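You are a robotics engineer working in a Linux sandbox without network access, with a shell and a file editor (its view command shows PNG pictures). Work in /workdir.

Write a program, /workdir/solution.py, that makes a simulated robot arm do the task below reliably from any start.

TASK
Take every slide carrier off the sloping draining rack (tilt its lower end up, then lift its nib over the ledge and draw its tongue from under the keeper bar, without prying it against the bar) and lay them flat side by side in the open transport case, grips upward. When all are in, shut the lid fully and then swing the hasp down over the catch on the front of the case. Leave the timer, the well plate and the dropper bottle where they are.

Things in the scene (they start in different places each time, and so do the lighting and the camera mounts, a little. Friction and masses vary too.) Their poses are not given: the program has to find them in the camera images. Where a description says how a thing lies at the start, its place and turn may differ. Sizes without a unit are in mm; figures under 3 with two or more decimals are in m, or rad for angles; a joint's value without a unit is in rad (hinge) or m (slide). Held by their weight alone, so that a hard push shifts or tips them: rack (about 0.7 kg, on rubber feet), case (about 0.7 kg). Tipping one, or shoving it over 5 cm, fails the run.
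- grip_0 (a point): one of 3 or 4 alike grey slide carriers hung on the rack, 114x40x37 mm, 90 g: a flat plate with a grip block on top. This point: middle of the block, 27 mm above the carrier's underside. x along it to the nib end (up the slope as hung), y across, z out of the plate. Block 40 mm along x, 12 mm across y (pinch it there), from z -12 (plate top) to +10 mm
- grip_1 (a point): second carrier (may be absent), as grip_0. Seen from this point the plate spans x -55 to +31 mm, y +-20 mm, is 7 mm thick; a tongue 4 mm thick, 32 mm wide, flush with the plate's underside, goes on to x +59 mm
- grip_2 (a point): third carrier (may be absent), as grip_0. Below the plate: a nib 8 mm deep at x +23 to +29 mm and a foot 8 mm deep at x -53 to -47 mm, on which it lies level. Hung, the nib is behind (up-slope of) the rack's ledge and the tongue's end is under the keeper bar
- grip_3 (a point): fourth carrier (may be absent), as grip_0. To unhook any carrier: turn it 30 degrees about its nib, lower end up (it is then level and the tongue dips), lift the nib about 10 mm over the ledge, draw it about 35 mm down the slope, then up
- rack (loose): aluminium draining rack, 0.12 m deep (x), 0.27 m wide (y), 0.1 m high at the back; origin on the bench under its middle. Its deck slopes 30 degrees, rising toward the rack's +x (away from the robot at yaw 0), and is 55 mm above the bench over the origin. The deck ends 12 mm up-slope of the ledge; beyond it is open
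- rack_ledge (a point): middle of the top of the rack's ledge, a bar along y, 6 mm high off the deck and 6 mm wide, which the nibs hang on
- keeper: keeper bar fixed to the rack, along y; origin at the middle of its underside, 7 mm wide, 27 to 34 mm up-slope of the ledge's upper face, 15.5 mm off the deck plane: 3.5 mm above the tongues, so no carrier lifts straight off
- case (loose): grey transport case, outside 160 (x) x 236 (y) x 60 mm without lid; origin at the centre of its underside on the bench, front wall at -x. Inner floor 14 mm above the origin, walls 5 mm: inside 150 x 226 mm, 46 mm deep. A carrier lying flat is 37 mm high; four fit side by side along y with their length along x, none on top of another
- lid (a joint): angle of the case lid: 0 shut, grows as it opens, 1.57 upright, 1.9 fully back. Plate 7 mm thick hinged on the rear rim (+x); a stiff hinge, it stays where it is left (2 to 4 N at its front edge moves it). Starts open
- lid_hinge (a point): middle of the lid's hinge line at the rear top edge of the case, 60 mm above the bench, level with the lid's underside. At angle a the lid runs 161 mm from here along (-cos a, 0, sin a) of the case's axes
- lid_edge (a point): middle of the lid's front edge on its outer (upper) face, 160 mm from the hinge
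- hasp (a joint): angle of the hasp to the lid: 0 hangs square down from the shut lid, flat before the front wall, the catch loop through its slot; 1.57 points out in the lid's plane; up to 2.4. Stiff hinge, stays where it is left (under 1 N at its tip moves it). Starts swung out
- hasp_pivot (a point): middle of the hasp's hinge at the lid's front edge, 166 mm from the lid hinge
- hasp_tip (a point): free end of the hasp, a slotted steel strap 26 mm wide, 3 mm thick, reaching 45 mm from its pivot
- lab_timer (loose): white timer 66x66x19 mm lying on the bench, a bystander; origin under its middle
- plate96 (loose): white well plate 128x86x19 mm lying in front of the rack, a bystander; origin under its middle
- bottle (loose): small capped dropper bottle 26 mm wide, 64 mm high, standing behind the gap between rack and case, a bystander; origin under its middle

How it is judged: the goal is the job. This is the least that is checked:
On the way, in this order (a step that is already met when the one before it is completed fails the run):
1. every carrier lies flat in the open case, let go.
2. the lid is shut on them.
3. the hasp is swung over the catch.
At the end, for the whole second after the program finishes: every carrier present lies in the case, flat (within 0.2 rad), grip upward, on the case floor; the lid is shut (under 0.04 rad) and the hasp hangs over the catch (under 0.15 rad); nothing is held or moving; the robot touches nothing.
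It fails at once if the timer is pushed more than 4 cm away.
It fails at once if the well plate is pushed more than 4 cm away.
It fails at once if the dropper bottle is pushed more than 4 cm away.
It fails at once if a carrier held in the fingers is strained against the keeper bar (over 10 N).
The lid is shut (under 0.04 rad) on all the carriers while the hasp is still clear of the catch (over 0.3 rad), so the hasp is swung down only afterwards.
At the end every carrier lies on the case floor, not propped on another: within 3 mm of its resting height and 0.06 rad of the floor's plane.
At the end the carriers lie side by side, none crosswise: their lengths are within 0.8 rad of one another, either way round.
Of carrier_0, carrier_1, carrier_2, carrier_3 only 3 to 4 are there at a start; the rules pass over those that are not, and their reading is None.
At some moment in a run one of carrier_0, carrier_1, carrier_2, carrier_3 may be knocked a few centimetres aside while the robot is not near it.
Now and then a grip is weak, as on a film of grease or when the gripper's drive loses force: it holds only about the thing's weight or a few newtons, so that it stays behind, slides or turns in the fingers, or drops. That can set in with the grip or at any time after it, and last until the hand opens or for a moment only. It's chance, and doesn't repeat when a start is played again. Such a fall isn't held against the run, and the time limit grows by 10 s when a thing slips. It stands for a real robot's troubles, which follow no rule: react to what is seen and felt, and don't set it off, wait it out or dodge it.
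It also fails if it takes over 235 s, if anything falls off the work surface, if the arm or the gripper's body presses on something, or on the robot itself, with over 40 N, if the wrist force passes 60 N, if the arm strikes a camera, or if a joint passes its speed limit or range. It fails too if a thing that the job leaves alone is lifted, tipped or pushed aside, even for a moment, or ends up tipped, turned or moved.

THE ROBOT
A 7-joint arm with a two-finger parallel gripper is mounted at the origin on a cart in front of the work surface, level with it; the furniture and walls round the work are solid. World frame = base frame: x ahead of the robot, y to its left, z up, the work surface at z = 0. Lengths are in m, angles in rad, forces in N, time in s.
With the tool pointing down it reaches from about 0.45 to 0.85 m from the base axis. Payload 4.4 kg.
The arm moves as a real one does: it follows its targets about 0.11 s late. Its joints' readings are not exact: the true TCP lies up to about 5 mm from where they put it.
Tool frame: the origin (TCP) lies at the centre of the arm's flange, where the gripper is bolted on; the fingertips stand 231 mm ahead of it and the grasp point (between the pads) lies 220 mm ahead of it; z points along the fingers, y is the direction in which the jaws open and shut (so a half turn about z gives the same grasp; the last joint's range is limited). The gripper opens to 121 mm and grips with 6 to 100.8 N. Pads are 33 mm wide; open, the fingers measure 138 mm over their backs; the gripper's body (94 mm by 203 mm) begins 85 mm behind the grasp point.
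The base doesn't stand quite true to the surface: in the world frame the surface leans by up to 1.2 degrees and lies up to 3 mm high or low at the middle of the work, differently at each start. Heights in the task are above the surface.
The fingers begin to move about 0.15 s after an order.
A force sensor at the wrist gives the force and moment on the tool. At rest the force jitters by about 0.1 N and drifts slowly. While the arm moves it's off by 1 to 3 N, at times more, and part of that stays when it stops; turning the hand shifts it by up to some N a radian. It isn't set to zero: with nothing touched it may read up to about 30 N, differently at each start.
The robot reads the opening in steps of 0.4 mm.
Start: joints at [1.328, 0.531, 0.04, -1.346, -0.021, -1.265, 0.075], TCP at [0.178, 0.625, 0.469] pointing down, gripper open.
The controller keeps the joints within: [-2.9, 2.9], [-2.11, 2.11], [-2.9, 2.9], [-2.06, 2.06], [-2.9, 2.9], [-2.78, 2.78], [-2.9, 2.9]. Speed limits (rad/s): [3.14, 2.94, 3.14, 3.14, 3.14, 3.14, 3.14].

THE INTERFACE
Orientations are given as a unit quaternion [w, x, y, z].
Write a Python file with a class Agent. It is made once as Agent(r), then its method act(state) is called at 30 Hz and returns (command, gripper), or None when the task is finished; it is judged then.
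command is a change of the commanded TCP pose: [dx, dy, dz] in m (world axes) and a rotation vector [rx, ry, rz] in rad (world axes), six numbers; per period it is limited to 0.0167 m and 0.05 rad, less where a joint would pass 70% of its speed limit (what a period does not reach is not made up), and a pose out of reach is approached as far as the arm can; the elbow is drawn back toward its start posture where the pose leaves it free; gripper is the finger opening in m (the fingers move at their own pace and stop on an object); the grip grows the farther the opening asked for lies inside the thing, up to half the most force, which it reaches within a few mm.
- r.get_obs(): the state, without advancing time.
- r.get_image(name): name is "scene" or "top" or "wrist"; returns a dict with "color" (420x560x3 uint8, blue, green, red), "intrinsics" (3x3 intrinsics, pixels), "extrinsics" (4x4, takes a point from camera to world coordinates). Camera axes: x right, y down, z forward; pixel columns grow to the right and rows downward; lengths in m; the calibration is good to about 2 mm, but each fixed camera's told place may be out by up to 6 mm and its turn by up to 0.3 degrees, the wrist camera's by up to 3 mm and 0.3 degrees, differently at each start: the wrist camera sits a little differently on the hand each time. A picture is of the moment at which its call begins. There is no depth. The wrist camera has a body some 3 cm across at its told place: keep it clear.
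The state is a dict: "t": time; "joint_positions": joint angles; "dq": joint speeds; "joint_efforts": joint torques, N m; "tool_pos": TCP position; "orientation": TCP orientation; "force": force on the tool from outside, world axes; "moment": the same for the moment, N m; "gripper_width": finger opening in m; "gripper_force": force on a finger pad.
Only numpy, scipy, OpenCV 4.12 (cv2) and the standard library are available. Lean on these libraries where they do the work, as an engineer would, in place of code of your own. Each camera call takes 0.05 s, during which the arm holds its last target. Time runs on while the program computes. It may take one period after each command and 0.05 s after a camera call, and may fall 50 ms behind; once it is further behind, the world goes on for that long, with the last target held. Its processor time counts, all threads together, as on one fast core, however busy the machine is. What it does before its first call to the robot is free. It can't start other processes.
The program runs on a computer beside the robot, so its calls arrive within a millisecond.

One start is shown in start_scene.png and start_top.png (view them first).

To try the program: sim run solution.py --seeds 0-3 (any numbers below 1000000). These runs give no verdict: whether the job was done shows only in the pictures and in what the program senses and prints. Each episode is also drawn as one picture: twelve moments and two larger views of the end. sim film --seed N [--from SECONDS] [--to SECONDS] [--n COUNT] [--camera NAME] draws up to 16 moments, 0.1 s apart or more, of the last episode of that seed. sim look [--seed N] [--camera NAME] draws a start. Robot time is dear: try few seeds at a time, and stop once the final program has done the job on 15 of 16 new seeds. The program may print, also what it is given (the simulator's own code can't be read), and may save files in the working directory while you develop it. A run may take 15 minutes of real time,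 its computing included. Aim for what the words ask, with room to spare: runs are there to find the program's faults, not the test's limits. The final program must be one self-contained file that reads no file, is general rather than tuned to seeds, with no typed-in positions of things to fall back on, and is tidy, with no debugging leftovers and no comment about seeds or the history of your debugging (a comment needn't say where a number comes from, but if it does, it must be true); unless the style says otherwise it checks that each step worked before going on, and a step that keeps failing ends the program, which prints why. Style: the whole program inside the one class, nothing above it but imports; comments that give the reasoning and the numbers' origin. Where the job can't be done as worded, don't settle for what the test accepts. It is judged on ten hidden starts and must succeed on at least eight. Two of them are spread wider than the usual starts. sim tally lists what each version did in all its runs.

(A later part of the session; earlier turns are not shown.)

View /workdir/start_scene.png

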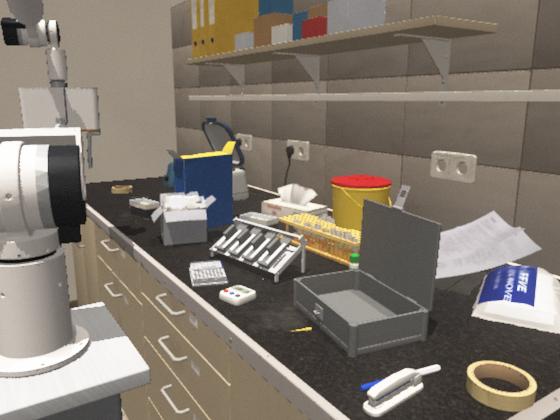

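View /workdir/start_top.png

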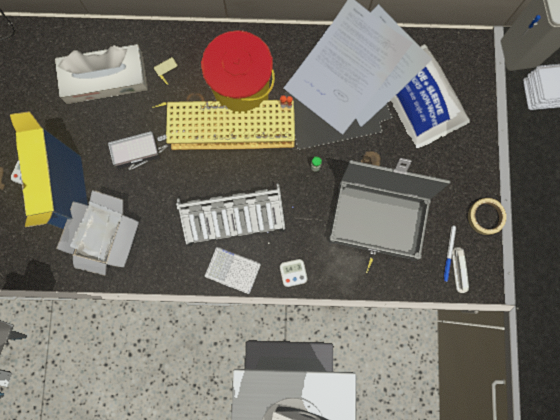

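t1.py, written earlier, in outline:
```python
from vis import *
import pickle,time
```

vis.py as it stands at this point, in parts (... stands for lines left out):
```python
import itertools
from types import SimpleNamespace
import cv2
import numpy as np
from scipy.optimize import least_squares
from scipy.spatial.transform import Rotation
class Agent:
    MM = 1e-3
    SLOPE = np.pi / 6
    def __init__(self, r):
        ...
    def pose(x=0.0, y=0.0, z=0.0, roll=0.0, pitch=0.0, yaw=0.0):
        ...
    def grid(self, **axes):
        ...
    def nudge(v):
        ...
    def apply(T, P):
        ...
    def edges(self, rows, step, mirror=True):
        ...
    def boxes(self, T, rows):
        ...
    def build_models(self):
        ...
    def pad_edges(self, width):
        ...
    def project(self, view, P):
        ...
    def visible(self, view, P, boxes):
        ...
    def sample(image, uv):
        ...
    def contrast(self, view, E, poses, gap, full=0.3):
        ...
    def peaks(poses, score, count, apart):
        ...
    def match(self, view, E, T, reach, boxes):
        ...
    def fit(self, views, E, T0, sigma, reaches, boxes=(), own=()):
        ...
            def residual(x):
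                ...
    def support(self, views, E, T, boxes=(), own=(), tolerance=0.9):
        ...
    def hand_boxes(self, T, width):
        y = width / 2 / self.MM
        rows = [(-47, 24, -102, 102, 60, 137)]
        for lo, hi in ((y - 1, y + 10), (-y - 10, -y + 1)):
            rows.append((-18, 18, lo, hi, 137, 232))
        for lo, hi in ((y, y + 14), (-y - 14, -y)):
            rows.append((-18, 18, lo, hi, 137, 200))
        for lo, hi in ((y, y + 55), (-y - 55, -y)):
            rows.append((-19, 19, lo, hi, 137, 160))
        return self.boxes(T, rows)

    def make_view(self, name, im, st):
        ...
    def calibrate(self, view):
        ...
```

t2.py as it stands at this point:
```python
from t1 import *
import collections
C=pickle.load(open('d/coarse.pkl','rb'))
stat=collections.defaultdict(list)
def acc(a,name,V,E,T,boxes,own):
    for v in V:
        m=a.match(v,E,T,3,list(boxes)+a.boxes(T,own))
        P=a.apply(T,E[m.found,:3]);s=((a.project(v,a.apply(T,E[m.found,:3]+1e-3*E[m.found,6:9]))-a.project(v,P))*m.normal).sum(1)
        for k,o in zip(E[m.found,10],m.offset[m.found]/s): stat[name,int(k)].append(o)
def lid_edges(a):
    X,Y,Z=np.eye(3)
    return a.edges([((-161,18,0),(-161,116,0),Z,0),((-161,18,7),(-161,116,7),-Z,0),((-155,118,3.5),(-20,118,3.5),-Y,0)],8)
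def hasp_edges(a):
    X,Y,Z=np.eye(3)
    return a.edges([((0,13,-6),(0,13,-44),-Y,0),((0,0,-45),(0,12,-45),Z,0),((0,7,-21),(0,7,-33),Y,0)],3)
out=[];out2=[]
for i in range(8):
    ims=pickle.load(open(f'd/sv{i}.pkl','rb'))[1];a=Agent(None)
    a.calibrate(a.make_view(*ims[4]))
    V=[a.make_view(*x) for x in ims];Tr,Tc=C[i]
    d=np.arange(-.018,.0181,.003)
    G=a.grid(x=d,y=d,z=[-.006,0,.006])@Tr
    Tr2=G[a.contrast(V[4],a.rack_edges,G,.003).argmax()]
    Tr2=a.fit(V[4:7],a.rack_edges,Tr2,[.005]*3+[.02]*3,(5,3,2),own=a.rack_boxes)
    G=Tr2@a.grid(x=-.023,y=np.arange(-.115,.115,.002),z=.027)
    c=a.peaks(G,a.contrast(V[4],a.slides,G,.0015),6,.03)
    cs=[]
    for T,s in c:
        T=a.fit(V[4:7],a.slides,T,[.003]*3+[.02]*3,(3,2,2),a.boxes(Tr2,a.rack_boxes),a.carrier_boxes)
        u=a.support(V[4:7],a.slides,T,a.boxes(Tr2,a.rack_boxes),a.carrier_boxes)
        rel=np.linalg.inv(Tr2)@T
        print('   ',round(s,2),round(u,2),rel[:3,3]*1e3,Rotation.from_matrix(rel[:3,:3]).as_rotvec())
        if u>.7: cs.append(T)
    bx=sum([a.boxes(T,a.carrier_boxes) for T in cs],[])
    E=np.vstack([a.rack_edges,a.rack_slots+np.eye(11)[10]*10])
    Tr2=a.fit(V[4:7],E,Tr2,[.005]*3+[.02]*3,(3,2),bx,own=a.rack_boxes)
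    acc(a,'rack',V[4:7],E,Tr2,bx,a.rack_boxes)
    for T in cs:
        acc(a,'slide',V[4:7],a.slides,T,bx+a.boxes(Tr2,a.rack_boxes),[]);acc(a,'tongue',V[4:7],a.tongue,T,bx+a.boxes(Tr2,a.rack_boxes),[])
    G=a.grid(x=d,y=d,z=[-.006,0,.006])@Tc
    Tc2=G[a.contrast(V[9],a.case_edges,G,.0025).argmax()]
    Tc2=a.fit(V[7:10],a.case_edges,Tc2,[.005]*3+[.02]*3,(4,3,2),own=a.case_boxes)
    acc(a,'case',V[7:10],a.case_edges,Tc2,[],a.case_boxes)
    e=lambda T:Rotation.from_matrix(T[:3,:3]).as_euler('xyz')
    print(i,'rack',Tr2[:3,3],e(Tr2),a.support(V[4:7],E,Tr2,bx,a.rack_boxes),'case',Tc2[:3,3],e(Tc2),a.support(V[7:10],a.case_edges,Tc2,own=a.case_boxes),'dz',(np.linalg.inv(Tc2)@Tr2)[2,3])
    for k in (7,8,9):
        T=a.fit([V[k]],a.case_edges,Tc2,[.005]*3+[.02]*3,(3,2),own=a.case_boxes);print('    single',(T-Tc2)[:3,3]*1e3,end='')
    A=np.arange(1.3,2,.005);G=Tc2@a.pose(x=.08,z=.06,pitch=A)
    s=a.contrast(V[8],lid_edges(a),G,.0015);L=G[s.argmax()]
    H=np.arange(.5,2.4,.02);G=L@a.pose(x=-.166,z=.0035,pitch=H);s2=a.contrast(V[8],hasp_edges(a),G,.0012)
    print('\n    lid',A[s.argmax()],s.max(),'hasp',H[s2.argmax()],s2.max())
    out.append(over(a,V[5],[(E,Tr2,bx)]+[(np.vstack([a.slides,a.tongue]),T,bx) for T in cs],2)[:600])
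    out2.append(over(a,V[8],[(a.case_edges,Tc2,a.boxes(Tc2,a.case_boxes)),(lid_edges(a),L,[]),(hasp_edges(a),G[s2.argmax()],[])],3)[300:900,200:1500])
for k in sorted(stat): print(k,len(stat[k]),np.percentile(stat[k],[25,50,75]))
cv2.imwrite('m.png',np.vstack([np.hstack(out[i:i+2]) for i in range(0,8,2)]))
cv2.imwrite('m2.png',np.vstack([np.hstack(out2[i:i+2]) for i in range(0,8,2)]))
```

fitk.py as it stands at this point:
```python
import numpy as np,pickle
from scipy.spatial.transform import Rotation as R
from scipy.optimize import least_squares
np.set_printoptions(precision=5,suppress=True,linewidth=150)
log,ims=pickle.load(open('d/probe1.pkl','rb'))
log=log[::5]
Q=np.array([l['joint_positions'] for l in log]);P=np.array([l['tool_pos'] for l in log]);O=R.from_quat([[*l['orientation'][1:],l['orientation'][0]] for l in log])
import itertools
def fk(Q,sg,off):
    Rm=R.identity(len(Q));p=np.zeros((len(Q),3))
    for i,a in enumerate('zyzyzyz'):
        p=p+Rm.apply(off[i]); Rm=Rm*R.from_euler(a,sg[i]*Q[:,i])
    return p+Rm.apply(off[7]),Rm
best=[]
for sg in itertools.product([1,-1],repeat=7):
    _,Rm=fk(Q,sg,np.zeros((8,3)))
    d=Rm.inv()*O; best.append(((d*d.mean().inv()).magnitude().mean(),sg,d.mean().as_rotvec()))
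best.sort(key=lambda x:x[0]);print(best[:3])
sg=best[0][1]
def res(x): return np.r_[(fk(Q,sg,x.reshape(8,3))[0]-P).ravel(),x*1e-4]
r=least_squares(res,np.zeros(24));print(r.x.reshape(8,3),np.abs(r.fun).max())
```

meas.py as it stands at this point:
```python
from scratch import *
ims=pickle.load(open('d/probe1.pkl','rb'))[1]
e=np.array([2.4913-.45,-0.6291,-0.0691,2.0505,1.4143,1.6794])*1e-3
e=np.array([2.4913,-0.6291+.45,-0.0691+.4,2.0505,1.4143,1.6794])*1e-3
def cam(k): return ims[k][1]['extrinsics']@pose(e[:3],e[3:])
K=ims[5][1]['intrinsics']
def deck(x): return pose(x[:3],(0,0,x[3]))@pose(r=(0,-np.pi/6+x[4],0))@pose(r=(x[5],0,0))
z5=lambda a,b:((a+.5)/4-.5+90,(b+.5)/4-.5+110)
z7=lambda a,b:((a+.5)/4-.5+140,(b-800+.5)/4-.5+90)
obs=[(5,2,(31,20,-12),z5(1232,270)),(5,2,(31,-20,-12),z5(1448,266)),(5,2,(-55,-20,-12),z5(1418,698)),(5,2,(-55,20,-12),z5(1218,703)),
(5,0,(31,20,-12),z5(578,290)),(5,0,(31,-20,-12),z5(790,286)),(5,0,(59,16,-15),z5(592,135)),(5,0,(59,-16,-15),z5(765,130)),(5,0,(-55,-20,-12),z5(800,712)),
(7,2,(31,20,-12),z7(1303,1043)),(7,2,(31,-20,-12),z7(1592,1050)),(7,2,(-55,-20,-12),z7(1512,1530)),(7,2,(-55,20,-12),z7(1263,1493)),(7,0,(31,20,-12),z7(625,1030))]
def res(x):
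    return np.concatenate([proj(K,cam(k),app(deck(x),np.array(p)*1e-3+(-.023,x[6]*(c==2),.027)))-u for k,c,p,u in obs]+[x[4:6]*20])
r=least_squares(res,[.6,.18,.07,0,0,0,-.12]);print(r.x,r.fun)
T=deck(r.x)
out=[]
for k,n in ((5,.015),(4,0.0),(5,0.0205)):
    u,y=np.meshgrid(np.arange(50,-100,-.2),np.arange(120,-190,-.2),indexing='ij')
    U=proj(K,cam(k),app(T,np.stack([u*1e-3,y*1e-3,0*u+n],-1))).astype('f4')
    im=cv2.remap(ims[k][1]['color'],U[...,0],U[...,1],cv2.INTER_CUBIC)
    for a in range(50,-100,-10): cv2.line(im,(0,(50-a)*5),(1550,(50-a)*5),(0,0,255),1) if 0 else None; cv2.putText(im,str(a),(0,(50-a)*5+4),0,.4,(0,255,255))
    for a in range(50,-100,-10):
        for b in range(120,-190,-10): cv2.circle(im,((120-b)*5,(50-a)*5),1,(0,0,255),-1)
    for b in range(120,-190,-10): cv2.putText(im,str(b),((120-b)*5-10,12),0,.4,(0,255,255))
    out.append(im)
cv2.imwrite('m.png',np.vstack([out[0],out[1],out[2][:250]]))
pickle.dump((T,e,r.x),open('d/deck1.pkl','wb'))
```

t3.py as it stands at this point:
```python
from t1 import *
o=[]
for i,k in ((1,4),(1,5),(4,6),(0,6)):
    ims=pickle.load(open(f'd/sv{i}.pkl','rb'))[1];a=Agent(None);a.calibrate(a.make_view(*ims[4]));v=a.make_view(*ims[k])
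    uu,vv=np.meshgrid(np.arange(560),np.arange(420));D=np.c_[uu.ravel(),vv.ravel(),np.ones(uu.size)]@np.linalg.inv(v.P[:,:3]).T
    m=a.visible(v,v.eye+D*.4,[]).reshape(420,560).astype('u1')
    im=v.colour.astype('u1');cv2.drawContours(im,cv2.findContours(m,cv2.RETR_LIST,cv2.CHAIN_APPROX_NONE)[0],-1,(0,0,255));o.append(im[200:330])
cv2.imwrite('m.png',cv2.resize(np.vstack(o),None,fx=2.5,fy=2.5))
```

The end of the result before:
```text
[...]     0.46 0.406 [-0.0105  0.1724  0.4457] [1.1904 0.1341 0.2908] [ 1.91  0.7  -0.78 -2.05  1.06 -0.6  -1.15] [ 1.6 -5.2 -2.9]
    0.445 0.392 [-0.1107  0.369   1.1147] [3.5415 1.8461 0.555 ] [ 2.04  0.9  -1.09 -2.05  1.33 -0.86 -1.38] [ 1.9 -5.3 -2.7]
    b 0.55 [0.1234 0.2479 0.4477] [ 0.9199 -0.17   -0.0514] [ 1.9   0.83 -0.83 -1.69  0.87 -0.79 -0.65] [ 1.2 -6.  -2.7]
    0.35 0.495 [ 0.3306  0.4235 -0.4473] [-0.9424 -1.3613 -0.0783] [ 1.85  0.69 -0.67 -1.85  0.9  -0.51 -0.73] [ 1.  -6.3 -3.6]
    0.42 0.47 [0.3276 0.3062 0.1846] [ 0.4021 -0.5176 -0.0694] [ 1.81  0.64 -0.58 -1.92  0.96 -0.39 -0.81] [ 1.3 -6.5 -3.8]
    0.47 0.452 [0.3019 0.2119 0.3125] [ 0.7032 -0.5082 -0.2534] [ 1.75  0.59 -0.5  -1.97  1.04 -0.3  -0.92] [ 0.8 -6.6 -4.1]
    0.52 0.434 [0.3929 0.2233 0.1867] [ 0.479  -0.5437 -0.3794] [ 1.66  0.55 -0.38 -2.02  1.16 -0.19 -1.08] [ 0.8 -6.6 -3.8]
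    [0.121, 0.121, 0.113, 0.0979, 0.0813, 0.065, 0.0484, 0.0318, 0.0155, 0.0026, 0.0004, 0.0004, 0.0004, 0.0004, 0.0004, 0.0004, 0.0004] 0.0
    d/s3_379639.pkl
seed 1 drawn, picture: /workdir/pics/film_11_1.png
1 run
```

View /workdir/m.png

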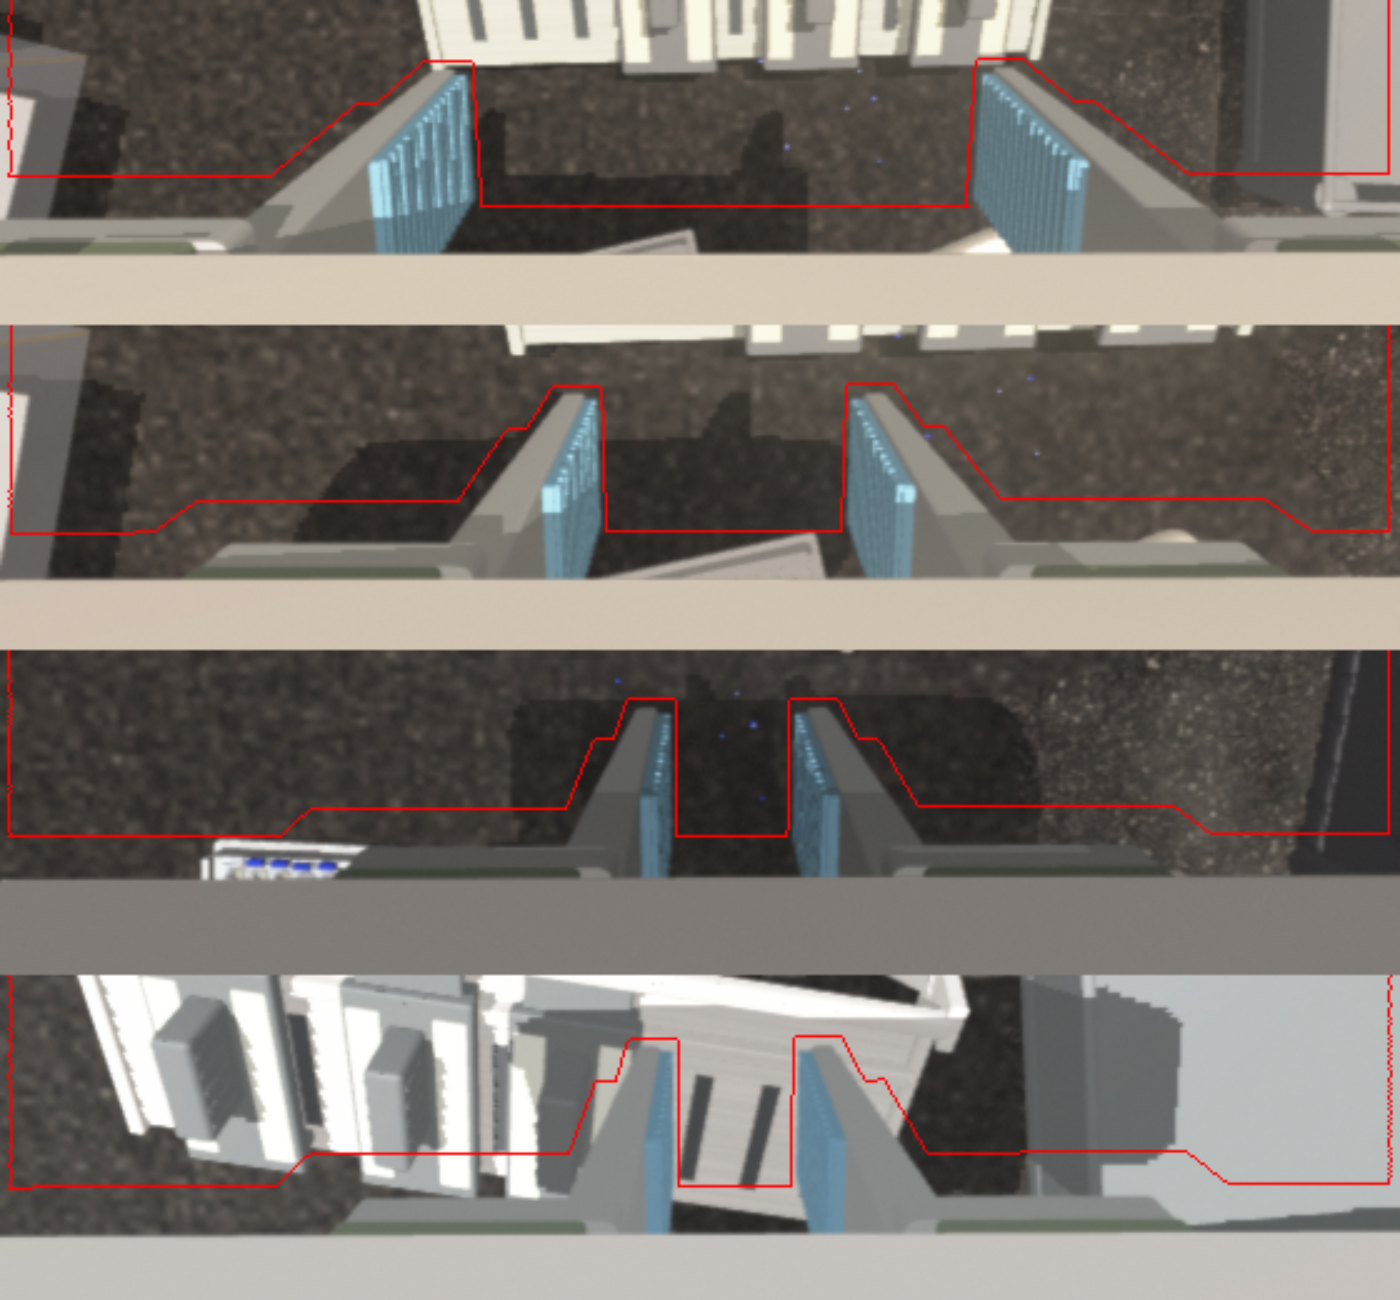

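```bash
cd /workdir; sed -i 's/rows = \[(-47, 24, -102, 102, 60, 137)\]/rows = [(-47, 19.5, -150, 150, 60, 137)]/; s/rows.append((-19, 19, lo, hi, 137, 160))/rows.append((-18, 18, lo, hi, 137, 151))/; s/rows.append((-18, 18, lo, hi, 137, 200))/rows.append((-17, 17, lo, hi, 137, 190))/' vis.py
sed -i 's/(np.arange(-.018,.0181,.003))/X/; s/G=a.grid(x=d,y=d,z=\[-.006,0,.006\])@Tr/G=a.grid(x=d,y=d)@Tr/; s/a.contrast(V\[4\],a.rack_edges,G,.003).argmax()/sum(a.contrast(V[k],a.rack_edges[a.visible(V[k],a.apply(Tr,a.rack_edges[:,:3]),[])],G,.003) for k in (4,5)).argmax()/' t2.py
OMP_NUM_THREADS=1 python3 t2.py | grep -v -e single -e lid
```

```text
    0.61 0.67 [-29.907   88.6007  14.2401] [ 0.0199  0.0556 -0.004 ]
    0.48 0.31 [-18.3607  25.1147  31.6267] [ 0.0114 -0.0508 -0.0296]
    0.44 0.4 [-20.0565 -16.5089  27.4608] [ 0.0206 -0.0322 -0.0128]
    0.23 0.28 [ -20.9142 -111.4292   29.3332] [ 0.0697  0.0058 -0.0317]
    0.19 0.14 [-22.7729 -48.1933  27.9424] [-0.0767  0.0218 -0.0007]
    -0.25 0.22 [-23.009  -81.036   28.5349] [ 0.0898 -0.0229 -0.0319]
0 rack [0.5391 0.1571 0.0931] [-0.0806 -0.4902 -0.1188] 0.25539160045402953 case [ 0.5241 -0.1386  0.0012] [0.013  0.0105 0.084 ] 0.9412915851272016 dz 0.0884727874684845
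    0.65 0.52 [-27.0712  -0.0044  14.7797] [-0.2515  0.1072  0.0008]
    0.61 0.87 [-26.8103  30.8996  18.5328] [-0.0366  0.0243 -0.0104]
    0.57 0.89 [-28.5605 -91.234   14.9082] [ 0.1003  0.109  -0.0356]
    0.39 0.19 [-21.347  109.2668  24.0554] [0.047  0.069  0.0034]
    0.28 0.42 [-28.4067 -54.9159  15.9184] [-0.0007  0.0898 -0.013 ]
    0.24 0.3 [-22.5601  69.1288  21.1626] [ 0.0397  0.0338 -0.0187]
1 rack [0.5994 0.1447 0.0709] [-0.0332 -0.5259  0.0366] 0.6938300349243306 case [ 0.5432 -0.2082  0.0007] [ 0.0017  0.0231 -0.0322] 0.9240282685512368 dz 0.07062113060508145
    0.79 0.38 [-21.8667  60.7978  25.2276] [-0.0397  0.0763  0.031 ]
    0.71 0.47 [-27.6891 -52.0385  16.8275] [-0.0106  0.0042 -0.0121]
    0.5 0.42 [-26.8996   8.4902  16.6266] [ 0.0583 -0.0529  0.0004]
    0.24 0.12 [-20.2338 -79.177   29.2343] [ 0.0073 -0.014  -0.0085]
    0.15 0.46 [ -25.7651 -115.8502   21.6573] [-0.1308 -0.0632 -0.0053]
    0.12 0.41 [-26.9156 111.1776  23.6153] [-0.0273  0.0175  0.0104]
2 rack [0.5196 0.1541 0.0793] [-0.0365 -0.4418 -0.0761] 0.2314165497896213 case [ 0.5591 -0.2056 -0.004 ] [ 0.0135 -0.0006 -0.1598] 0.8869143780290791 dz 0.0786244945495438
    0.56 0.78 [-30.9791  43.0974  11.9631] [-0.0489  0.01    0.0166]
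    0.55 0.53 [-28.1597 -82.9222  16.1698] [0.0302 0.0012 0.0004]
    0.48 0.27 [-16.3261 -45.3603  33.3483] [-0.016  -0.0325  0.0105]
    0.32 0.69 [-30.606    6.7445   9.8662] [-0.2099 -0.0008  0.0077]
    0.24 0.3 [-21.2416  91.1167  26.8904] [-0.0078  0.0677  0.0302]
    0.07 0.17 [ -22.7859 -111.8933   27.209 ] [-0.1766 -0.0038 -0.0247]
3 rack [0.5475 0.1702 0.0787] [ 0.0267 -0.4901 -0.017 ] 0.2437641723356009 case [ 0.5297 -0.2005 -0.0035] [ 0.0072 -0.016  -0.122 ] 0.8794063079777366 dz 0.07991327969478725
    0.8 0.83 [-26.1485 -89.8775  15.4615] [ 0.073   0.0804 -0.0192]
    0.75 0.86 [-25.9999  80.6483  15.5515] [-0.0736  0.0749  0.0307]
    0.62 0.85 [-26.2264  26.0422  14.6692] [-0.1208  0.0812  0.0203]
    0.48 0.71 [-25.9386 -32.0938  15.5064] [-0.0373  0.0884  0.0031]
    0.18 0.22 [-22.7384 107.3128  24.1586] [-0.0162  0.0152 -0.0105]
    -1.0 0.26 [ -18.8976 -114.1228   33.5158] [ 0.0488 -0.0299  0.011 ]
4 rack [0.627  0.1683 0.076 ] [ 0.0352 -0.5415 -0.1217] 0.6896024464831805 case [ 0.5125 -0.2571  0.0046] [-0.0077  0.0208 -0.1148] 0.862144420131291 dz 0.0760343864664077
    0.82 0.77 [-27.6627 -94.0482  12.4227] [ 0.1245  0.0813 -0.0246]
    0.68 0.91 [-26.6285  77.0044  17.695 ] [-0.0371  0.0704  0.016 ]
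    0.57 0.38 [-22.7865 -41.8389  25.2145] [ 0.0209  0.0029 -0.0026]
    0.38 0.26 [-20.7292  31.8484  31.8866] [-0.0007 -0.0194 -0.0165]
    0.21 0.41 [-26.1526 111.3908  26.0739] [ 0.1256 -0.0091 -0.0172]
    0.14 0.23 [-26.8066  -1.8607  25.213 ] [ 0.0791 -0.0188 -0.0173]
5 rack [0.6039 0.1762 0.0793] [-0.0354 -0.513  -0.1813] 0.3178206583427923 case [ 0.5122 -0.2283 -0.0053] [ 0.0171  0.0077 -0.1631] 0.9399585921325052 dz 0.0777558309715852
    0.7 0.57 [-25.1049  12.9575  20.9167] [-0.0086 -0.0017 -0.002 ]
    0.67 0.49 [-25.2734  96.0642  20.9409] [ 0.0533 -0.0286  0.0061]
    0.56 0.67 [-26.7721 -27.7377  18.8788] [ 0.0377 -0.0065 -0.0082]
    0.56 0.31 [-20.2369  64.8189  27.8116] [-0.05   -0.0151  0.0051]
    0.17 0.23 [-25.6743 -91.6224  23.3427] [-0.1981  0.0487  0.0047]
    -0.18 0.21 [-22.4873 -61.3962  25.212 ] [ 0.0094 -0.0004  0.0081]
6 rack [0.5345 0.1303 0.0844] [-0.0004 -0.4555  0.0081] 0.2973621103117506 case [ 0.5914 -0.2313  0.0002] [ 0.0038  0.0078 -0.0599] 0.9030769230769231 dz 0.08224846914789222
    0.73 0.84 [-32.2236  81.7912  12.9426] [-0.0824  0.0464  0.0149]
    0.64 0.5 [-25.3742  -4.4154  22.6582] [ 0.0012  0.0282 -0.0097]
    0.57 0.54 [-19.7904 -90.4005  28.8652] [ 0.1171 -0.0204  0.004 ]
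    0.34 0.28 [-24.7822 -46.5266  29.0768] [ 0.1907 -0.0335  0.0215]
    0.12 0.25 [-24.7797  33.2883  26.1398] [ 0.0272 -0.0437  0.0019]
    0.06 0.28 [-24.0682 110.6127  23.6994] [-0.032   0.0357  0.0144]
7 rack [0.5406 0.1402 0.0852] [ 0.0089 -0.5229 -0.1149] 0.2892459826946848 case [ 0.4804 -0.2135 -0.0029] [0.0162 0.0241 0.1138] 0.4088669950738916 dz 0.08496237508639036
('case', 0) 337 [0.2019 0.4846 0.7884]
('case', 1) 345 [0.0411 0.3879 0.592 ]
('case', 2) 655 [0.3207 0.5841 0.8937]
('case', 3) 641 [-0.1038  0.1516  0.3667]
('case', 4) 611 [-0.3285 -0.1705  0.2502]
('case', 5) 522 [-0.2696  0.2562  0.4428]
('case', 6) 335 [-0.2158  0.0263  0.3699]
('case', 7) 580 [-0.6569 -0.2346  0.1097]
('rack', 0) 894 [-0.9086 -0.2251  0.238 ]
('rack', 1) 907 [-0.642  -0.2441 -0.0018]
('rack', 2) 490 [-1.0245 -0.4374  0.2115]
('rack', 3) 331 [-0.5494  0.0004  0.7815]
('rack', 4) 267 [-0.5858 -0.0147  0.7371]
('rack', 5) 22 [-0.3446 -0.0521  0.706 ]
('rack', 10) 116 [-0.5797 -0.0333  0.9739]
('rack', 11) 116 [-0.5797 -0.0333  0.9739]
('rack', 12) 36 [-1.2635 -0.6854  1.0021]
('rack', 13) 78 [-2.012  -1.4206 -0.289 ]
('rack', 14) 68 [0.0164 0.2577 1.0862]
('rack', 15) 36 [-0.4123  1.0003  1.1768]
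('rack', 16) 87 [-1.1368 -0.0062  1.8614]
('rack', 17) 89 [-0.4159  0.2211  1.1556]
('rack', 18) 38 [-0.7077 -0.1861  0.1261]
('rack', 19) 39 [-1.2949 -0.1078  0.5875]
('rack', 20) 104 [-0.3884 -0.003   0.6955]
('rack', 21) 35 [-0.9752 -0.3445 -0.0004]
('rack', 22) 32 [-0.9581 -0.6292 -0.1383]
('rack', 23) 38 [-0.1492  0.1739  0.7792]
('rack', 24) 8 [-1.6387 -0.5081  0.3943]
('rack', 25) 13 [-0.857   0.0444  0.8371]
('rack', 26) 8 [-2.3386 -1.7463  0.8113]
('rack', 27) 10 [-2.229   0.4576  1.7521]
('rack', 28) 22 [-0.912  -0.2868  0.3178]
('rack', 29) 33 [-0.1304  0.3966  1.0316]
('rack', 30) 8 [-0.3687  0.2509  0.6591]
('rack', 31) 12 [-0.7883 -0.2458  0.2617]
('rack', 32) 16 [-1.7834  0.646   0.7602]
('rack', 33) 24 [-0.4955 -0.2795  0.3227]
('tongue', 0) 220 [-0.7493 -0.2103  0.2717]
('tongue', 1) 240 [-0.4361 -0.0117  0.1382]
('tongue', 2) 153 [-0.0241  1.9585  3.2371]
```

```bash
cd /workdir; cat > t4.py <<'E'
from t1 import *
X,Y,Z=np.eye(3)
names='s0 s1 yi yo zs ku kl kn dend dlow rail railn plate platen so0 so1 pitch sw'.split()
d0=np.array([-50,24,8,18.5,-11.6,34,27,20,12,-82,131,4,133,21,-69,-19,22,3.])
a=Agent(None)
def ed(rows,ns):
    out=[]
    for k,((p,q,side),n) in enumerate(zip(rows,ns)):
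        p,q=np.array(p,float),np.array(q,float)
        out.append(np.c_[(p+np.outer((np.arange(n)+.5)/n,q-p))*1e-3,np.tile(np.r_[(q-p)/np.linalg.norm(q-p),side,1,k],(n,1))])
    E=np.vstack(out);return np.vstack([E,E*[1,-1,1,1,-1,1,1,-1,1,1,1]])
def model(d,ys):
    s0,s1,yi,yo,zs,ku,kl,kn,de,dl,ra,rn,pl,pn,so0,so1,pi,sw=d
    S=ed([((s0+1,yi,zs),(s1-1,yi,zs),Y),((s0+1,yo,zs),(s1-1,yo,zs),-Y),((s0,yi+1,zs),(s0,yo-1,zs),X),((s1,yi+1,zs),(s1,yo-1,zs),-X),((33,16,-15.3),(46,16,-15.3),-Y),((59,0,-15.3),(59,15,-15.3),-X)],[16,16,4,4,3,4])
    S[S[:,10]==4,9]=0
    rows=[((ku,0,kn),(ku,125,kn),-X),((kl,0,kn),(kl,125,kn),X),((de,0,0),(de,120,0),-X),((dl,0,0),(dl,125,0),X),((-78,ra,rn),(5,ra,rn),-Y),((24,pl,pn),(36,pl,pn),-Y)]
    r2=[((-65,k*pi+sw*s,0),(-23,k*pi+sw*s,0),s*Y) for k in range(6) for s in (1,-1)]+[((x,k*pi-1.5,0),(x,k*pi+1.5,0),s*X) for k in range(6) for x,s in ((so0,-1),(so1,1))]
    Es=[ed(rows+r2,[20,20,20,20,14,4]+[4]*12+[2]*12)]
    for y in ys:
        c=S.copy();c[:,:3]+=(-.023,y,.027);c[:,10]+=100;Es.append(c)
    return np.vstack(Es)
sets=[]
def add(f,cal,ks,T,ys):
    ims=pickle.load(open(f,'rb'))[1];a.mount_fix=np.eye(4);a.calibrate(a.make_view(*ims[cal]))
    sets.append(([a.make_view(*ims[k]) for k in ks],T,ys))
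add('d/probe1.pkl',3,(3,4,5,6,7),pickle.load(open('d/deck1.pkl','rb'))[0]@a.pose(y=-.028),[.028,-.031,-.091])
add('d/sv4.pkl',4,(3,4,5,6,7),a.pose(.6287,.168,.0683,-.0163,-.5242,-.1078),[-.0874,.028,.0829,-.0307])
add('d/sv5.pkl',4,(3,4,5,6,7),a.pose(.6043,.1636,.0686,.0088,-.534,-.1944),[-.029,-.081,.09])
x=np.r_[d0,np.zeros(30)];nd=len(d0)
def parts(x):
    for j,(V,T,ys) in enumerate(sets):
        e=x[nd+10*j:nd+10*j+10]*1e-3;ys=ys+e[6:6+len(ys)];yield V,T@a.nudge(e[:6]),model(x[:nd],ys),ys
for reach in (5,4,3,2,2):
    ms=[]
    for V,T,E,ys in parts(x):
        bx=sum([a.boxes(T@a.pose(-.023,y,.027),a.carrier_boxes) for y in ys],a.boxes(T,a.rack_boxes))
        ms.append([a.match(v,E,T,reach,bx) for v in V])
    def res(x):
        o=[(x[:nd]-d0)*.05,x[nd:]*.001]
        for (V,T,E,ys),M in zip(parts(x),ms):
            o+=[((a.project(v,a.apply(T,E[m.found,:3]))-m.target)*m.normal).sum(1) for v,m in zip(V,M)]
        return np.concatenate(o)
    r=least_squares(res,x,loss='soft_l1',f_scale=.4,max_nfev=10);x=r.x
    print(dict(zip(names,x[:nd].round(1).tolist())),np.median(abs(r.fun)))
o=[]
for V,T,E,ys in parts(x):
    print(T[:3,3],Rotation.from_matrix(T[:3,:3]).as_euler('xyz'),ys)
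    bx=sum([a.boxes(T@a.pose(-.023,y,.027),a.carrier_boxes) for y in ys],a.boxes(T,a.rack_boxes))
    o.append(over(a,V[2],[(E,T,bx)],3)[:900,200:])
cv2.imwrite('m.png',np.vstack(o[:2]))
E
OMP_NUM_THREADS=1 python3 t4.py
```

View /workdir/m.png

```text
{'s0': -48.2, 's1': 24.3, 'yi': 7.9, 'yo': 17.8, 'zs': -11.0, 'ku': 34.0, 'kl': 26.6, 'kn': 18.7, 'dend': 12.3, 'dlow': -81.2, 'rail': 131.5, 'railn': 2.6, 'plate': 131.5, 'platen': 19.1, 'so0': -68.6, 'so1': -18.5, 'pitch': 21.8, 'sw': 2.9} 0.3967302736729215
{'s0': -47.4, 's1': 24.2, 'yi': 7.9, 'yo': 17.8, 'zs': -11.4, 'ku': 34.2, 'kl': 26.9, 'kn': 20.1, 'dend': 12.6, 'dlow': -79.8, 'rail': 131.4, 'railn': 2.3, 'plate': 131.5, 'platen': 20.2, 'so0': -67.4, 'so1': -17.9, 'pitch': 21.8, 'sw': 2.9} 0.36167429591631095
{'s0': -47.4, 's1': 24.2, 'yi': 7.9, 'yo': 17.8, 'zs': -11.5, 'ku': 34.2, 'kl': 26.8, 'kn': 19.9, 'dend': 12.6, 'dlow': -79.7, 'rail': 131.4, 'railn': 2.2, 'plate': 131.5, 'platen': 20.2, 'so0': -67.3, 'so1': -17.9, 'pitch': 21.8, 'sw': 2.9} 0.363468045111319
{'s0': -47.5, 's1': 24.1, 'yi': 7.9, 'yo': 17.8, 'zs': -11.5, 'ku': 34.2, 'kl': 26.9, 'kn': 20.1, 'dend': 12.6, 'dlow': -79.7, 'rail': 131.5, 'railn': 2.2, 'plate': 131.5, 'platen': 20.1, 'so0': -67.4, 'so1': -17.9, 'pitch': 21.8, 'sw': 2.9} 0.3494990123544854
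{'s0': -47.5, 's1': 24.1, 'yi': 7.9, 'yo': 17.8, 'zs': -11.6, 'ku': 34.2, 'kl': 27.0, 'kn': 20.4, 'dend': 12.6, 'dlow': -79.7, 'rail': 131.5, 'railn': 2.2, 'plate': 131.5, 'platen': 20.2, 'so0': -67.4, 'so1': -17.9, 'pitch': 21.8, 'sw': 2.9} 0.3406500211685328
[0.5993 0.1458 0.0664] [-0.0011 -0.487   0.0259] [ 0.0281 -0.0307 -0.0917]
[0.6278 0.168  0.0697] [-0.0116 -0.505  -0.1102] [-0.0858  0.0271  0.0824 -0.0297]
[0.6035 0.1637 0.0692] [ 0.0138 -0.5121 -0.1967] [-0.0296 -0.0804  0.0882]
```

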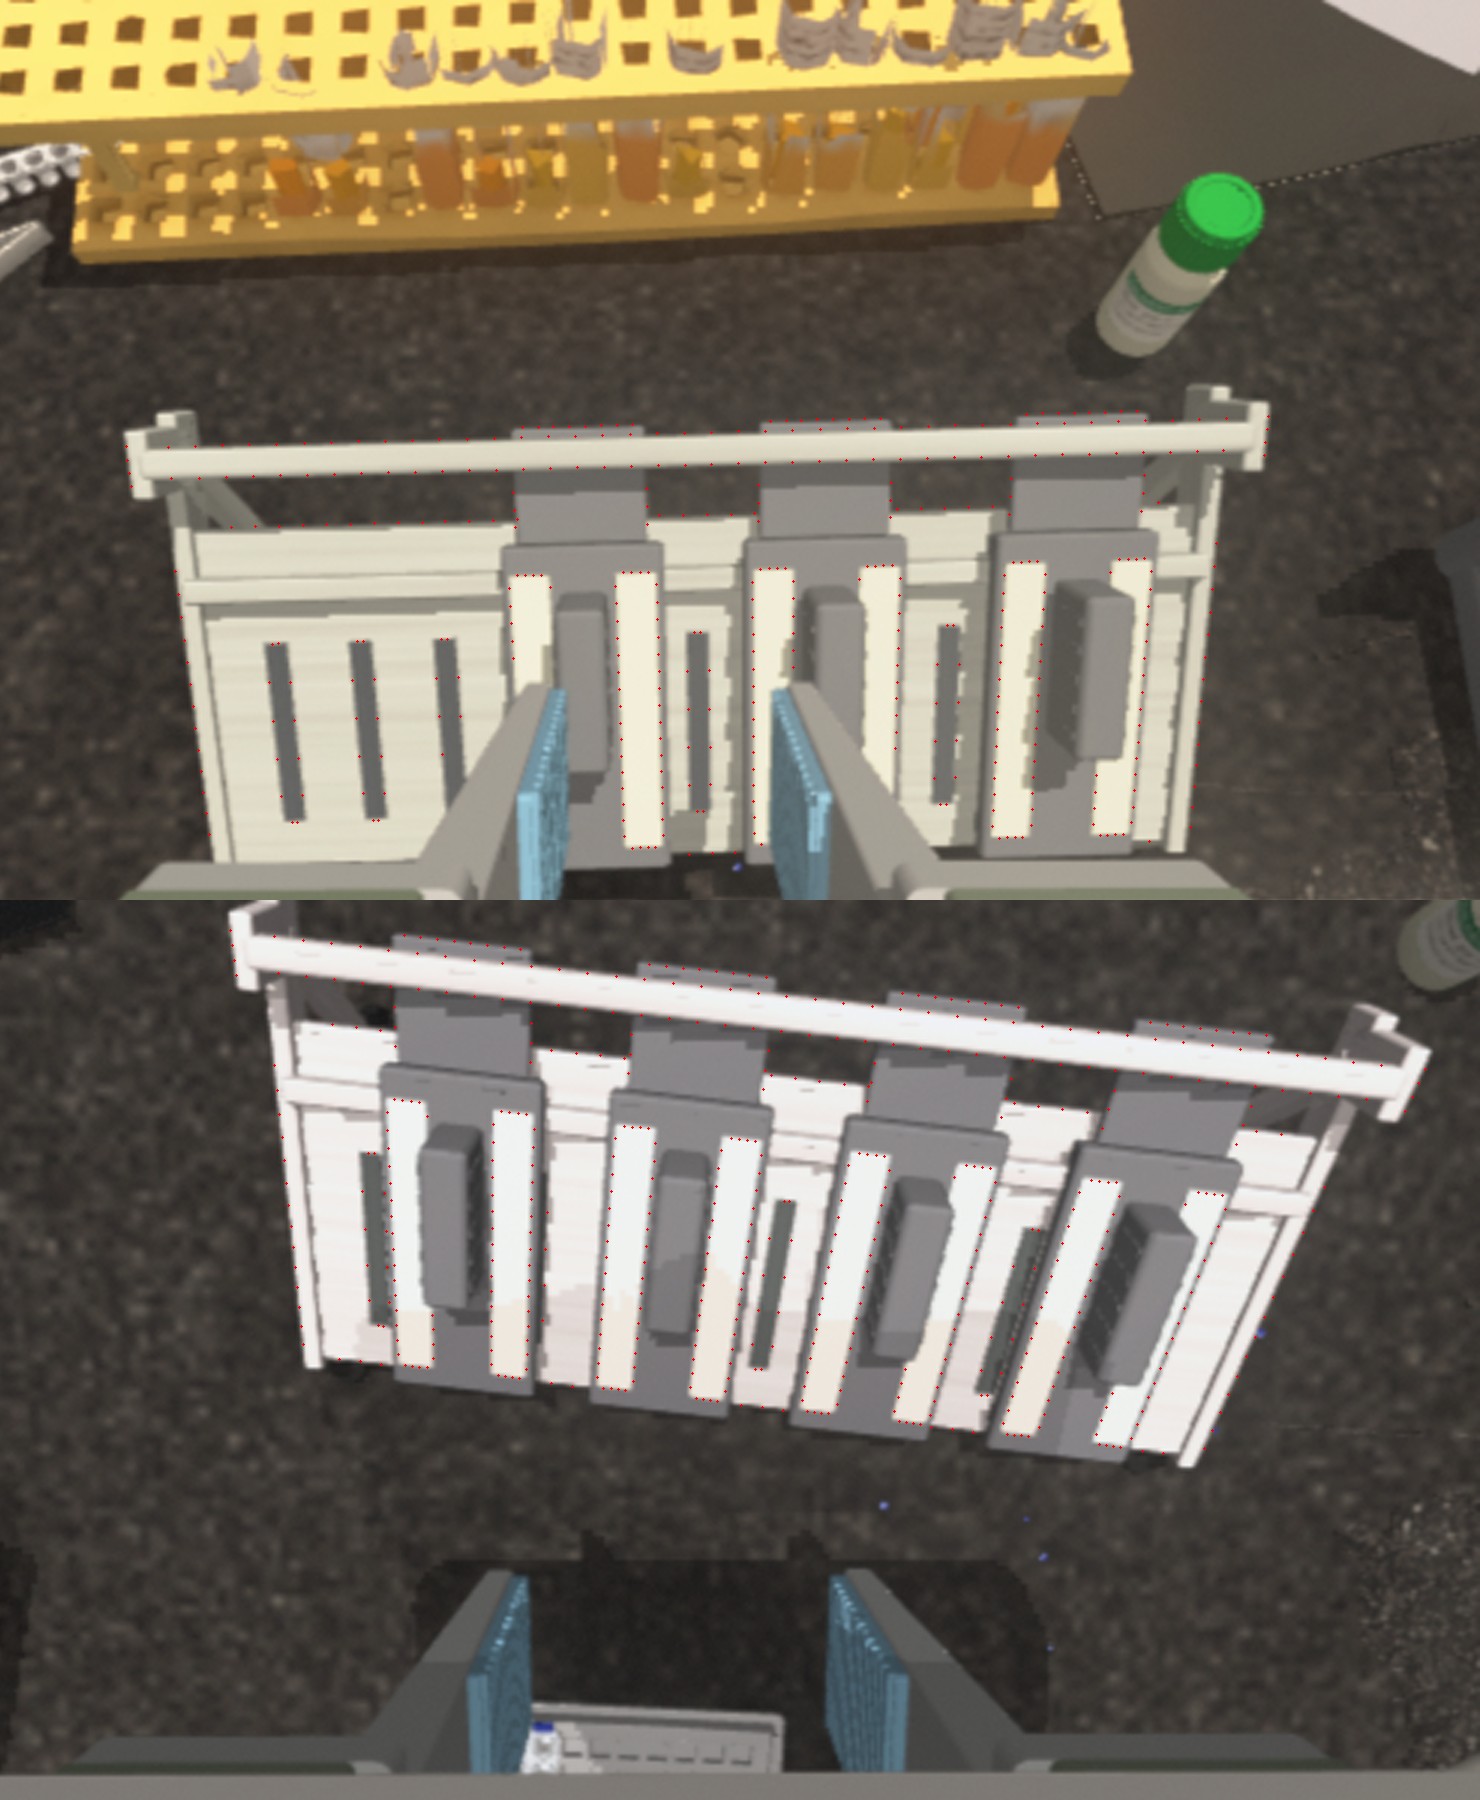

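```bash
cd /workdir; python3 - <<'E'
s=open('t4.py').read()
s=s.replace("x=np.r_[d0,np.zeros(30)]","""LENS=np.zeros(12);cur=[0]
def proj(view,P):
    h=P@view.P[:,:3].T+view.P[:,3];u=h[...,:2]/h[...,2:];c=np.array([283.8,209.4]);n=(u-c)/370.83
    k=LENS[4*view.j:4*view.j+4]*1e-3
    return c+370.83*n*(1+k[0]+k[1]*(n**2).sum(-1,keepdims=True))+k[2:]*370
for j,(V,_,_) in enumerate(sets):
    for v in V: v.j=j
a.project=proj
x=np.r_[d0,np.zeros(42)]""").replace("def parts(x):\n","def parts(x):\n    LENS[:]=x[-12:]\n").replace("np.median(abs(r.fun)))","np.median(abs(r.fun)),x[-12:])")
open('t5.py','w').write(s)
E
OMP_NUM_THREADS=1 python3 t5.py
cat > t6.py <<'E'
# straightness of long edges
import pickle,numpy as np,cv2
for i in range(4):
    ims=pickle.load(open(f'd/sv{i}.pkl','rb'))[1]
    g=ims[4][1]['color'].astype('f4').mean(2)[290:315]
    rows=[]
    for c in list(range(10,60,20))+list(range(200,380,25))+list(range(510,560,20)):
        p=np.diff(g[:,c-4:c+5].mean(1));k=p.argmax();w=p[k-2:k+3].clip(0);rows.append((c,290+k+(w*np.arange(-2,3)).sum()/w.sum()))
    r=np.array(rows);print(np.polyfit((r[:,0]-284)/370,r[:,1],2))
E
python3 t6.py
```

```text
{'s0': -47.7, 's1': 24.2, 'yi': 8.0, 'yo': 17.9, 'zs': -11.2, 'ku': 34.2, 'kl': 26.8, 'kn': 20.0, 'dend': 12.5, 'dlow': -80.0, 'rail': 131.6, 'railn': 2.7, 'plate': 131.7, 'platen': 20.7, 'so0': -67.7, 'so1': -18.1, 'pitch': 21.9, 'sw': 2.9} 0.2604241311843565 [ -1.405  -13.6066   8.0706   8.8186   4.9442   3.3641   2.8695   3.9273   6.0428   1.4372  -0.6606   3.0221]
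{'s0': -47.6, 's1': 24.2, 'yi': 8.0, 'yo': 17.8, 'zs': -11.2, 'ku': 34.1, 'kl': 26.8, 'kn': 19.9, 'dend': 12.5, 'dlow': -80.0, 'rail': 131.7, 'railn': 2.6, 'plate': 131.7, 'platen': 20.7, 'so0': -67.7, 'so1': -18.1, 'pitch': 21.9, 'sw': 2.9} 0.2554614034587984 [ -2.355  -12.1129   8.363    8.5679   5.2044   3.9163   2.7229   3.8404   5.7857   1.9166  -0.5182   3.0198]
{'s0': -47.6, 's1': 24.2, 'yi': 8.0, 'yo': 17.8, 'zs': -11.2, 'ku': 34.1, 'kl': 26.8, 'kn': 19.8, 'dend': 12.5, 'dlow': -80.0, 'rail': 131.7, 'railn': 2.6, 'plate': 131.7, 'platen': 20.6, 'so0': -67.7, 'so1': -18.1, 'pitch': 21.9, 'sw': 2.9} 0.2562919514457709 [ -2.4442 -11.3053   8.5232   8.7712   5.2055   4.1556   2.6548   3.8997   5.754    2.0309  -0.5352   2.9971]
{'s0': -47.6, 's1': 24.1, 'yi': 7.9, 'yo': 17.8, 'zs': -11.3, 'ku': 34.2, 'kl': 27.0, 'kn': 20.3, 'dend': 12.5, 'dlow': -79.9, 'rail': 131.7, 'railn': 2.4, 'plate': 131.7, 'platen': 20.5, 'so0': -67.6, 'so1': -18.1, 'pitch': 21.9, 'sw': 2.9} 0.23147558191374046 [  0.9678 -15.0704   9.5327  10.659    5.0971   5.6076   2.3777   3.5303   5.6309   2.177   -0.6069   2.8559]
{'s0': -47.6, 's1': 24.1, 'yi': 7.9, 'yo': 17.8, 'zs': -11.3, 'ku': 34.2, 'kl': 27.0, 'kn': 20.4, 'dend': 12.5, 'dlow': -79.9, 'rail': 131.7, 'railn': 2.4, 'plate': 131.7, 'platen': 20.5, 'so0': -67.6, 'so1': -18.1, 'pitch': 21.8, 'sw': 2.9} 0.2278618866157534 [  2.3614 -17.7157   9.3952  11.2911   5.2882   5.7222   2.2942   3.4552   5.4854   2.3179  -0.5978   2.8416]
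[0.6027 0.1487 0.0662] [-0.0033 -0.5007  0.0248] [ 0.0279 -0.0309 -0.0919]
[0.6288 0.1688 0.0666] [-0.0117 -0.5048 -0.11  ] [-0.086   0.0271  0.0825 -0.0298]
[0.6044 0.1635 0.0667] [ 0.0149 -0.5154 -0.1969] [-0.0296 -0.0805  0.0884]
[  0.3183994   -1.31980471 302.47061236]
Traceback (most recent call last):
  File "/workdir/t6.py", line 8, in <module>
    p=np.diff(g[:,c-4:c+5].mean(1));k=p.argmax();w=p[k-2:k+3].clip(0);rows.append((c,290+k+(w*np.arange(-2,3)).sum()/w.sum()))
                                                                                            ~^~~~~~~~~~~~~~~~
ValueError: operands could not be broadcast together with shapes (0,) (5,)
```

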